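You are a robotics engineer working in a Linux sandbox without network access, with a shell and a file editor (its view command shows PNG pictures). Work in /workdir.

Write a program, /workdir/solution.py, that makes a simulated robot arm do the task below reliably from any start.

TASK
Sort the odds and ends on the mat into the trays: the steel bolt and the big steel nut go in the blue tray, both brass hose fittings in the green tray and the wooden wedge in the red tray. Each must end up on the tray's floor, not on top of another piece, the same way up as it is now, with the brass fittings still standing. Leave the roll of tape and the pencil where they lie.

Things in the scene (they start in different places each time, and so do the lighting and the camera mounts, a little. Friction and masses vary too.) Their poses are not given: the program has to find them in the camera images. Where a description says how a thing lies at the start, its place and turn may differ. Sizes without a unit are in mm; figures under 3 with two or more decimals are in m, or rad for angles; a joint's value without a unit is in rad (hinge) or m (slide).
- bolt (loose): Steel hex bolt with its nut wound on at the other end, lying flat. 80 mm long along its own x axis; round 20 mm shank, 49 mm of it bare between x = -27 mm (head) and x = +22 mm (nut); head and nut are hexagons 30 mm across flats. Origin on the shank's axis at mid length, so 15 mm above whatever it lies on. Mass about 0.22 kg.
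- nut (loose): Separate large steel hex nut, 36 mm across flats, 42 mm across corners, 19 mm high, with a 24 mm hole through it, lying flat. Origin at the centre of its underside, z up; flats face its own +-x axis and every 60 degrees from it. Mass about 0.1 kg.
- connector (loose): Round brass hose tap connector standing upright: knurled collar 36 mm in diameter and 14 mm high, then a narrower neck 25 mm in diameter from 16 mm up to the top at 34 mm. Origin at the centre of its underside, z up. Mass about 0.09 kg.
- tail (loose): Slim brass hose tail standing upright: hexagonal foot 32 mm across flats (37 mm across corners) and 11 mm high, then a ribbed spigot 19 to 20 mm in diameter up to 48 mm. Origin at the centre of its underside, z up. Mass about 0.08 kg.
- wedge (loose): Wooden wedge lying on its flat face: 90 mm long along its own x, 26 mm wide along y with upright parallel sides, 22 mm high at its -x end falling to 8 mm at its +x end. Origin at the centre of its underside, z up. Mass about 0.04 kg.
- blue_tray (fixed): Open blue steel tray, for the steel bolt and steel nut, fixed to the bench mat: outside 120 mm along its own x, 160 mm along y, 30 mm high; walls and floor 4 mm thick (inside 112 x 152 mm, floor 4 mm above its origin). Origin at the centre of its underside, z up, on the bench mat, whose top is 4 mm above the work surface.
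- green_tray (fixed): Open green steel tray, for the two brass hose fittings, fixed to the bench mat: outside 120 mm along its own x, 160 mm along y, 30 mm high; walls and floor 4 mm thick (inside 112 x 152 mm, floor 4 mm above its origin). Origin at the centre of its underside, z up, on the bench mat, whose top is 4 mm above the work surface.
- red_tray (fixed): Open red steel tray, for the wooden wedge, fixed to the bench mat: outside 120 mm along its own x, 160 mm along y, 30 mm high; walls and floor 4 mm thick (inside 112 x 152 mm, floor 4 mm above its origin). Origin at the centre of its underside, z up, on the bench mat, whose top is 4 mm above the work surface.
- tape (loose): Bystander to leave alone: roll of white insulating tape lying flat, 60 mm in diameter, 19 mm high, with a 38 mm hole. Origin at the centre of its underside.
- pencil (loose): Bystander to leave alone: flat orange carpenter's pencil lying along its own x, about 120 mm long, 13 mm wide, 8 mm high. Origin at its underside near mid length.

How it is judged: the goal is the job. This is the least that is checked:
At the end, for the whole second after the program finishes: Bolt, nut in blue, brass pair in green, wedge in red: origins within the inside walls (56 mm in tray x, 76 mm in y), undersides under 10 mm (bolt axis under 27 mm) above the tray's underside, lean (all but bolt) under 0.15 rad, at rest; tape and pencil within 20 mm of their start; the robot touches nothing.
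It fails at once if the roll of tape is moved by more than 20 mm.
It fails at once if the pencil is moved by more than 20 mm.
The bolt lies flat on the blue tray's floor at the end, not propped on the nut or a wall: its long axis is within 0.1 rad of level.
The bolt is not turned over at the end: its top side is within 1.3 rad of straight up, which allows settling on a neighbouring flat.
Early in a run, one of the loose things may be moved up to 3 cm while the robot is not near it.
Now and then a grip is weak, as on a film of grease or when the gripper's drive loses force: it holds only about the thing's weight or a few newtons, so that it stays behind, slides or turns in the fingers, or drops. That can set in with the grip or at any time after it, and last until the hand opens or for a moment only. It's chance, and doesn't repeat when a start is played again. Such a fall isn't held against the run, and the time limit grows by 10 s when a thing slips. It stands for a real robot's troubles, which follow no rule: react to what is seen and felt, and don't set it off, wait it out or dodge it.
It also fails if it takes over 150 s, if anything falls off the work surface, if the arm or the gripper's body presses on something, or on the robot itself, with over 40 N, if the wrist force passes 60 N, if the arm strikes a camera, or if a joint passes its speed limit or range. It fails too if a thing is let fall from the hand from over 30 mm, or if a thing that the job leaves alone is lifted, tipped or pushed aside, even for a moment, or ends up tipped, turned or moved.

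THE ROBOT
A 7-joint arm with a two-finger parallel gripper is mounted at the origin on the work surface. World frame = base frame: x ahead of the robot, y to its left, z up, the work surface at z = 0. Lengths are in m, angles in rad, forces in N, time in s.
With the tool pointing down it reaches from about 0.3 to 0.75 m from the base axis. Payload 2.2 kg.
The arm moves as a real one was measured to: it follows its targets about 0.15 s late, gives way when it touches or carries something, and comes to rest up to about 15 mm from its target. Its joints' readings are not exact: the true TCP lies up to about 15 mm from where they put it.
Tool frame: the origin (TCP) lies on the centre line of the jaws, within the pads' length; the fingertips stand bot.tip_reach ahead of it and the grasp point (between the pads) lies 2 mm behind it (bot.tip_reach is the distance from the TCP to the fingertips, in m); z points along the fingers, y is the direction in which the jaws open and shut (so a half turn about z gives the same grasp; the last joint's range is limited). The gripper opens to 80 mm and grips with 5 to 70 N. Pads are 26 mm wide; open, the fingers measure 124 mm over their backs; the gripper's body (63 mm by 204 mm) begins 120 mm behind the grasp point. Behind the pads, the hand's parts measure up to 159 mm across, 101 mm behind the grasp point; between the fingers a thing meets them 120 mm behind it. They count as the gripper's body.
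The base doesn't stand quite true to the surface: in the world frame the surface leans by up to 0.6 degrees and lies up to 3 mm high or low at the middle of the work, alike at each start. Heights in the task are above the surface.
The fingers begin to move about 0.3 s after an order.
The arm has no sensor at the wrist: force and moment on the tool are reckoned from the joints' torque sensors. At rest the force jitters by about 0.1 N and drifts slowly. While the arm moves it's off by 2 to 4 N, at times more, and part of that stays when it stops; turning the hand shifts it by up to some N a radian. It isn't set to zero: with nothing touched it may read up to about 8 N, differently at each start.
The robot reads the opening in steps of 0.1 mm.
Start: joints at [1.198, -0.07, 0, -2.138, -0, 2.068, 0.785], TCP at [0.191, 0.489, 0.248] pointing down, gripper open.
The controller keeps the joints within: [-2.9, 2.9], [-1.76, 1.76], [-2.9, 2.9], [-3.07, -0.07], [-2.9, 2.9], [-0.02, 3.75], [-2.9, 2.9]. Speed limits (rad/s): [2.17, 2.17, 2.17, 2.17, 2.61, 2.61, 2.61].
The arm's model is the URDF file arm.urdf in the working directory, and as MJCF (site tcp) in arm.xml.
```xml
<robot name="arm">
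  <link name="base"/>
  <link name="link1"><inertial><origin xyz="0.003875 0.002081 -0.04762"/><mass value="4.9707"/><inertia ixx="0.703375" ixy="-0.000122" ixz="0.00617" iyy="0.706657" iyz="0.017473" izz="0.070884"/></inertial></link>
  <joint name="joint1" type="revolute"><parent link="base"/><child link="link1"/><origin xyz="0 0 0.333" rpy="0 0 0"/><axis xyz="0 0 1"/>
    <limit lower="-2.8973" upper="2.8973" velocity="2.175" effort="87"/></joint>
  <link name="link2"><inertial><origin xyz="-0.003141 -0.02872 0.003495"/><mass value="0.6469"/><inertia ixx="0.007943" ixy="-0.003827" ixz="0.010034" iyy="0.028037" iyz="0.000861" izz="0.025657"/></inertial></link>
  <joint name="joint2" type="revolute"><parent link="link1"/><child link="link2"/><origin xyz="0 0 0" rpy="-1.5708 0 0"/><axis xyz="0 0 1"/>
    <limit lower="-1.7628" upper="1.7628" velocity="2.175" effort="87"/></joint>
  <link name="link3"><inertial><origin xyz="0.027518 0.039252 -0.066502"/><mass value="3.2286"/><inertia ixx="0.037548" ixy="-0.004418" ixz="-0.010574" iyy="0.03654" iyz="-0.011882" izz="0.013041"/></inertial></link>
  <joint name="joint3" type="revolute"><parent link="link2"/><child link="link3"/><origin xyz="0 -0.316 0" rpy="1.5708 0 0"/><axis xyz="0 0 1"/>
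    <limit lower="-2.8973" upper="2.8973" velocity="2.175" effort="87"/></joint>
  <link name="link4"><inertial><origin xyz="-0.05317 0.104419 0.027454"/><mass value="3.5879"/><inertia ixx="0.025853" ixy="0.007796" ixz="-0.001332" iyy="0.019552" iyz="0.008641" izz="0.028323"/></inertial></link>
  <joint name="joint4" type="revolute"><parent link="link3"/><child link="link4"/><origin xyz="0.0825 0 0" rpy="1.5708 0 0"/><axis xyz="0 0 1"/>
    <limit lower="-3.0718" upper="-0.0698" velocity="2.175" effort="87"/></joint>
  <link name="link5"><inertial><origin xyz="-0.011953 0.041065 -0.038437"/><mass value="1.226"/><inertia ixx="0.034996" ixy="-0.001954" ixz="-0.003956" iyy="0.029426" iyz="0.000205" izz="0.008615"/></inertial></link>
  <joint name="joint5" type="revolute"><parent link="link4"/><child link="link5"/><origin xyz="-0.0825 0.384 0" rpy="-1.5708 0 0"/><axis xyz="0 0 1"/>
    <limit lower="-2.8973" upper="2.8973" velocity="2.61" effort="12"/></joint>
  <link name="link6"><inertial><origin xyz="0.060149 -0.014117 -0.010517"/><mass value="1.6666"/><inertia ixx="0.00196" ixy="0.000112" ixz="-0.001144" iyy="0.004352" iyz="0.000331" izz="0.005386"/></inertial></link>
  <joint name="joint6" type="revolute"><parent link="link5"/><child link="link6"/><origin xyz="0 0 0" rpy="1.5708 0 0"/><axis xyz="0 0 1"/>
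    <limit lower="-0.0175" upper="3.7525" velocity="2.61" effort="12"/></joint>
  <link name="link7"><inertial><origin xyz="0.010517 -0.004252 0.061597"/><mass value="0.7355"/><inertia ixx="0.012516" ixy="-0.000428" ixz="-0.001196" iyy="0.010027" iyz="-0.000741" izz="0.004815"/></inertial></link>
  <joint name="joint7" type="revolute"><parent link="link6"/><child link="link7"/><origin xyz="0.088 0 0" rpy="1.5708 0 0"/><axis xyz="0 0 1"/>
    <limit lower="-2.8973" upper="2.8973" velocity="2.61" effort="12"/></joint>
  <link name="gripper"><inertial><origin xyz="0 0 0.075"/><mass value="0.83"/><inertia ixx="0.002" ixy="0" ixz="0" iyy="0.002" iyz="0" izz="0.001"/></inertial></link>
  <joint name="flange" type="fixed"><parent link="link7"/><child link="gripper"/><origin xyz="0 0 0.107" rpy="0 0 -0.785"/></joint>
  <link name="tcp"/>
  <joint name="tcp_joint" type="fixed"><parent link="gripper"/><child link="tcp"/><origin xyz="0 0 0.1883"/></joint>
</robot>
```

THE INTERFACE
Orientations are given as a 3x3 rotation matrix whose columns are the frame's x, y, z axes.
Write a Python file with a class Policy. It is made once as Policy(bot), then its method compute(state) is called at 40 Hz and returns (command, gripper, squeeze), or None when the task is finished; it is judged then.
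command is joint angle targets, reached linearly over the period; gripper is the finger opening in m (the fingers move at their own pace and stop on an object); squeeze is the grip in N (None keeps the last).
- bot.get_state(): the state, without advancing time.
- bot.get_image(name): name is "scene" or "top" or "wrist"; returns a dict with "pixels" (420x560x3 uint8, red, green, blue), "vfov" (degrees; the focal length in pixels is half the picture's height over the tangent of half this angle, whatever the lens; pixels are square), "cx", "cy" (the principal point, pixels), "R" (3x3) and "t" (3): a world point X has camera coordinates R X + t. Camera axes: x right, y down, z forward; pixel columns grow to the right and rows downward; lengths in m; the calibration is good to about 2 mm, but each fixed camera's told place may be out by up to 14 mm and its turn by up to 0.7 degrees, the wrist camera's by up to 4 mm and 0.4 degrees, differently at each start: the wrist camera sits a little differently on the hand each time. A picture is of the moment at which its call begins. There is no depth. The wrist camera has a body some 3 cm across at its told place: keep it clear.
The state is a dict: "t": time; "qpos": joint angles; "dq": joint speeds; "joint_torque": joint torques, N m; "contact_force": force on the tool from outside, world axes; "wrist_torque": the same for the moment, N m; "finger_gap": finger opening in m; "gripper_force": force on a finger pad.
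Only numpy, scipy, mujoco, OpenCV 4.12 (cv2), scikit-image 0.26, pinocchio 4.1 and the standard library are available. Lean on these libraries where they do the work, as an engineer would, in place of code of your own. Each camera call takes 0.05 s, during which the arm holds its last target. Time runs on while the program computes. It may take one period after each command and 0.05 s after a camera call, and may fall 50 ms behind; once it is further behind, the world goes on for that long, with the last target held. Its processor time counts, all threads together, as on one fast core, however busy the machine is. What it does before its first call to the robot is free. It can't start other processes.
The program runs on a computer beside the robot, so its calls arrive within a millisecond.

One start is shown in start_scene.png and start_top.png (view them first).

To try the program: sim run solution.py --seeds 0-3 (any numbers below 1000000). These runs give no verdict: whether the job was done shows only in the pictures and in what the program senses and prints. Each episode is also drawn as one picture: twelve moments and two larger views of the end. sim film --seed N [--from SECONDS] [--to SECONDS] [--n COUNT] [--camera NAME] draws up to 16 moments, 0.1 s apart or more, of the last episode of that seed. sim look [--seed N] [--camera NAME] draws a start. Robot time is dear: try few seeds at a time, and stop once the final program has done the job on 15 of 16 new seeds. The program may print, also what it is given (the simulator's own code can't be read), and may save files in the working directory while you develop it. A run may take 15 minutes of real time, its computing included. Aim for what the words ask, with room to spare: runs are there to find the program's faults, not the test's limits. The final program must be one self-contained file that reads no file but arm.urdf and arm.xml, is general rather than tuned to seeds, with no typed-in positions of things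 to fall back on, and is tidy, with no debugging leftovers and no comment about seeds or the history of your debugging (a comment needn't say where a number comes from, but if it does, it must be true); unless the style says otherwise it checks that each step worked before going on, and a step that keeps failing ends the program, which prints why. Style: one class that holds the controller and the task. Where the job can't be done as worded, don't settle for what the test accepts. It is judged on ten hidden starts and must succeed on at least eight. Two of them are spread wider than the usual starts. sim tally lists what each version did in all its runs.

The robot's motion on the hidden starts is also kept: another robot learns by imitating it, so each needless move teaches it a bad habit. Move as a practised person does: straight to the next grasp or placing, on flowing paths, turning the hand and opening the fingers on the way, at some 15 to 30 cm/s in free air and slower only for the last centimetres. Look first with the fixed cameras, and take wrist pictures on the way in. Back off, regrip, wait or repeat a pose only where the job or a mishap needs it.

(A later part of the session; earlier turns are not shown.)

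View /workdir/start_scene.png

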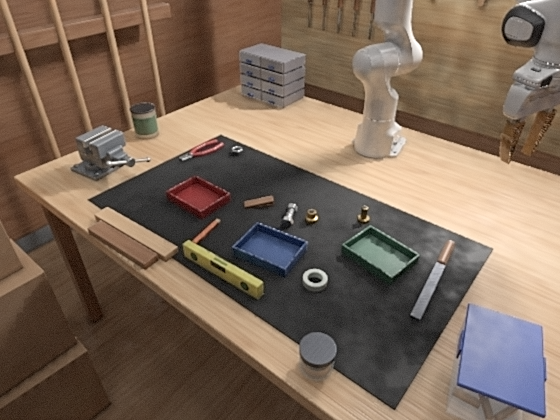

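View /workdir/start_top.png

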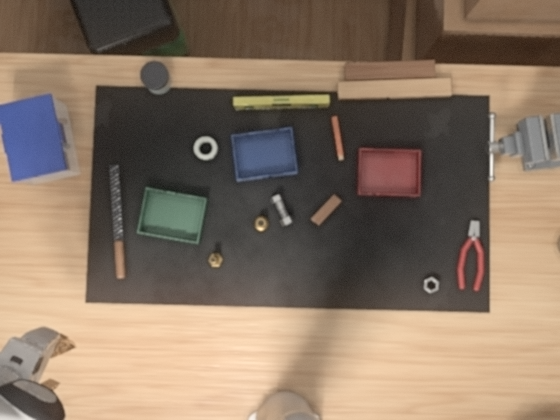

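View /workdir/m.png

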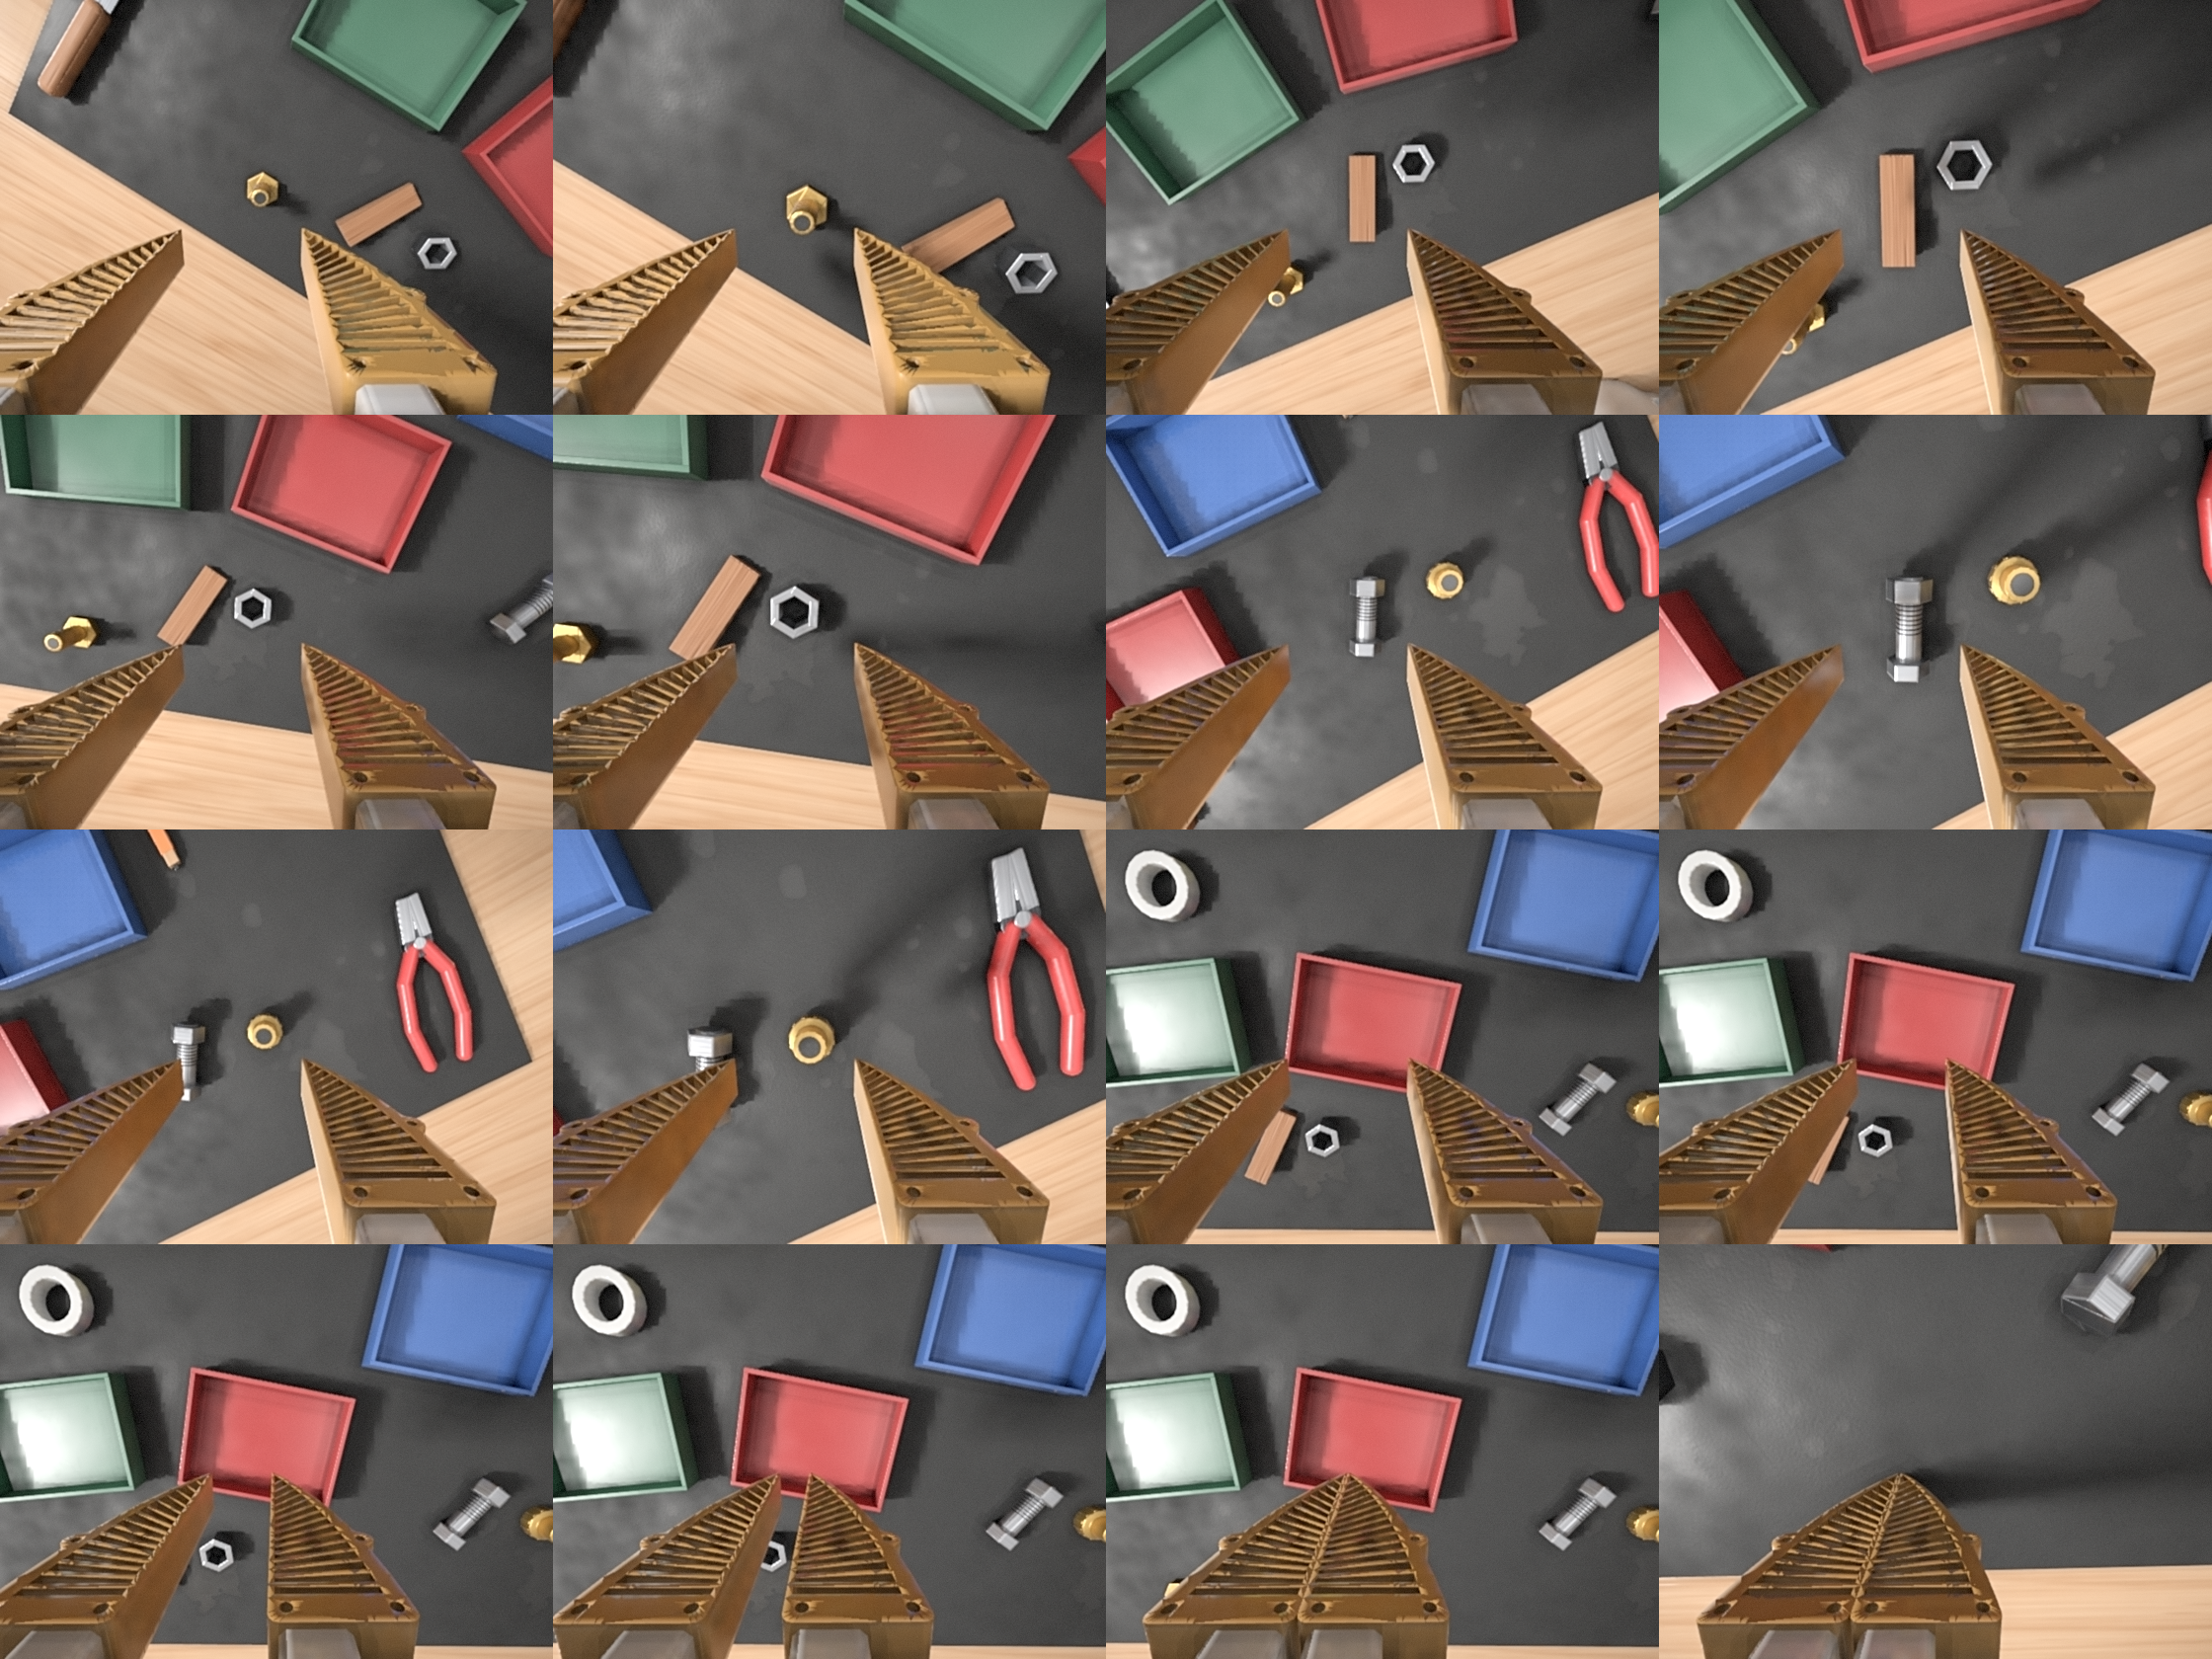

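```bash
cd /workdir; python -c "
import pickle,cv2,numpy as np
log,pics=pickle.load(open('data/p1.pkl','rb'))
w=[p[3]['pixels'][:,:,::-1] for p in pics if p[1]=='wrist'][1:]
def cr(i,u,v,r=65): return cv2.resize(w[i][v-r:v+r,u-r:u+r],(520,520),interpolation=cv2.INTER_CUBIC)
a=[cr(1,255,210),cr(3,240,210),cr(5,245,200),cr(7,253,215),cr(9,262,213),cr(4,70,222),cr(10,510,275,50),cr(14,245,250),cr(15,440,66),cr(5,190,240),cr(5,310,240),cr(6,300,180)]
cv2.imwrite('m.png',np.vstack([np.hstack(a[i:i+4]) for i in range(0,12,4)]))
t=np.array([l[0]['t'] for l in log]); q=np.array([l[0]['qpos'] for l in log]); dq=np.array([l[0]['dq'] for l in log]); c=np.array([l[1] for l in log])
t,q,dq,c=t[1:],q[1:],dq[1:],c[1:]
ddq=np.gradient(dq,t,axis=0)
for lag in (1,2,3):
  for j in (0,1,2,3,5,6):
    e=np.roll(c,lag,0)[:,j]-q[:,j]; m=abs(dq[:,j])>.02; m[:5]=False
    A=np.c_[dq[:,j],ddq[:,j],np.sign(dq[:,j]),np.ones(len(t))][m]
    x=np.linalg.lstsq(A,e[m],rcond=None)[0]; print(lag,j,x.round(4),np.std(A@x-e[m]).round(4))
"
```

View /workdir/m.png

View /workdir/pics/film_3_0.png

```text
1 0 [0.1396 0.0099 0.0172 0.0011] 0.0037
1 1 [ 0.1348  0.0182  0.0206 -0.0077] 0.0113
1 2 [-0.0329  0.0267  0.0007  0.0067] 0.0146
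1 3 [0.2064 0.0132 0.0012 0.0023] 0.0131
1 5 [ 0.1431  0.0127  0.0315 -0.0028] 0.0083
1 6 [0.1981 0.0128 0.0113 0.002 ] 0.0124
2 0 [0.118  0.0068 0.0162 0.0008] 0.0036
2 1 [ 0.1265  0.0153  0.0184 -0.0076] 0.0104
2 2 [-0.0329  0.0267  0.0007  0.0067] 0.0146
2 3 [0.1854 0.0095 0.0006 0.0022] 0.0123
2 5 [ 0.1293  0.0101  0.0299 -0.0028] 0.0076
2 6 [0.1757 0.0086 0.0109 0.0021] 0.0123
3 0 [0.0954 0.0042 0.0153 0.0006] 0.0036
3 1 [ 0.116   0.0125  0.0164 -0.0075] 0.0098
3 2 [-0.0329  0.0267  0.0007  0.0067] 0.0146
3 3 [1.633e-01 6.200e-03 1.000e-04 2.100e-03] 0.0117
3 5 [ 0.1133  0.0075  0.0286 -0.0027] 0.0072
3 6 [0.1523 0.0049 0.0107 0.0023] 0.0123
```

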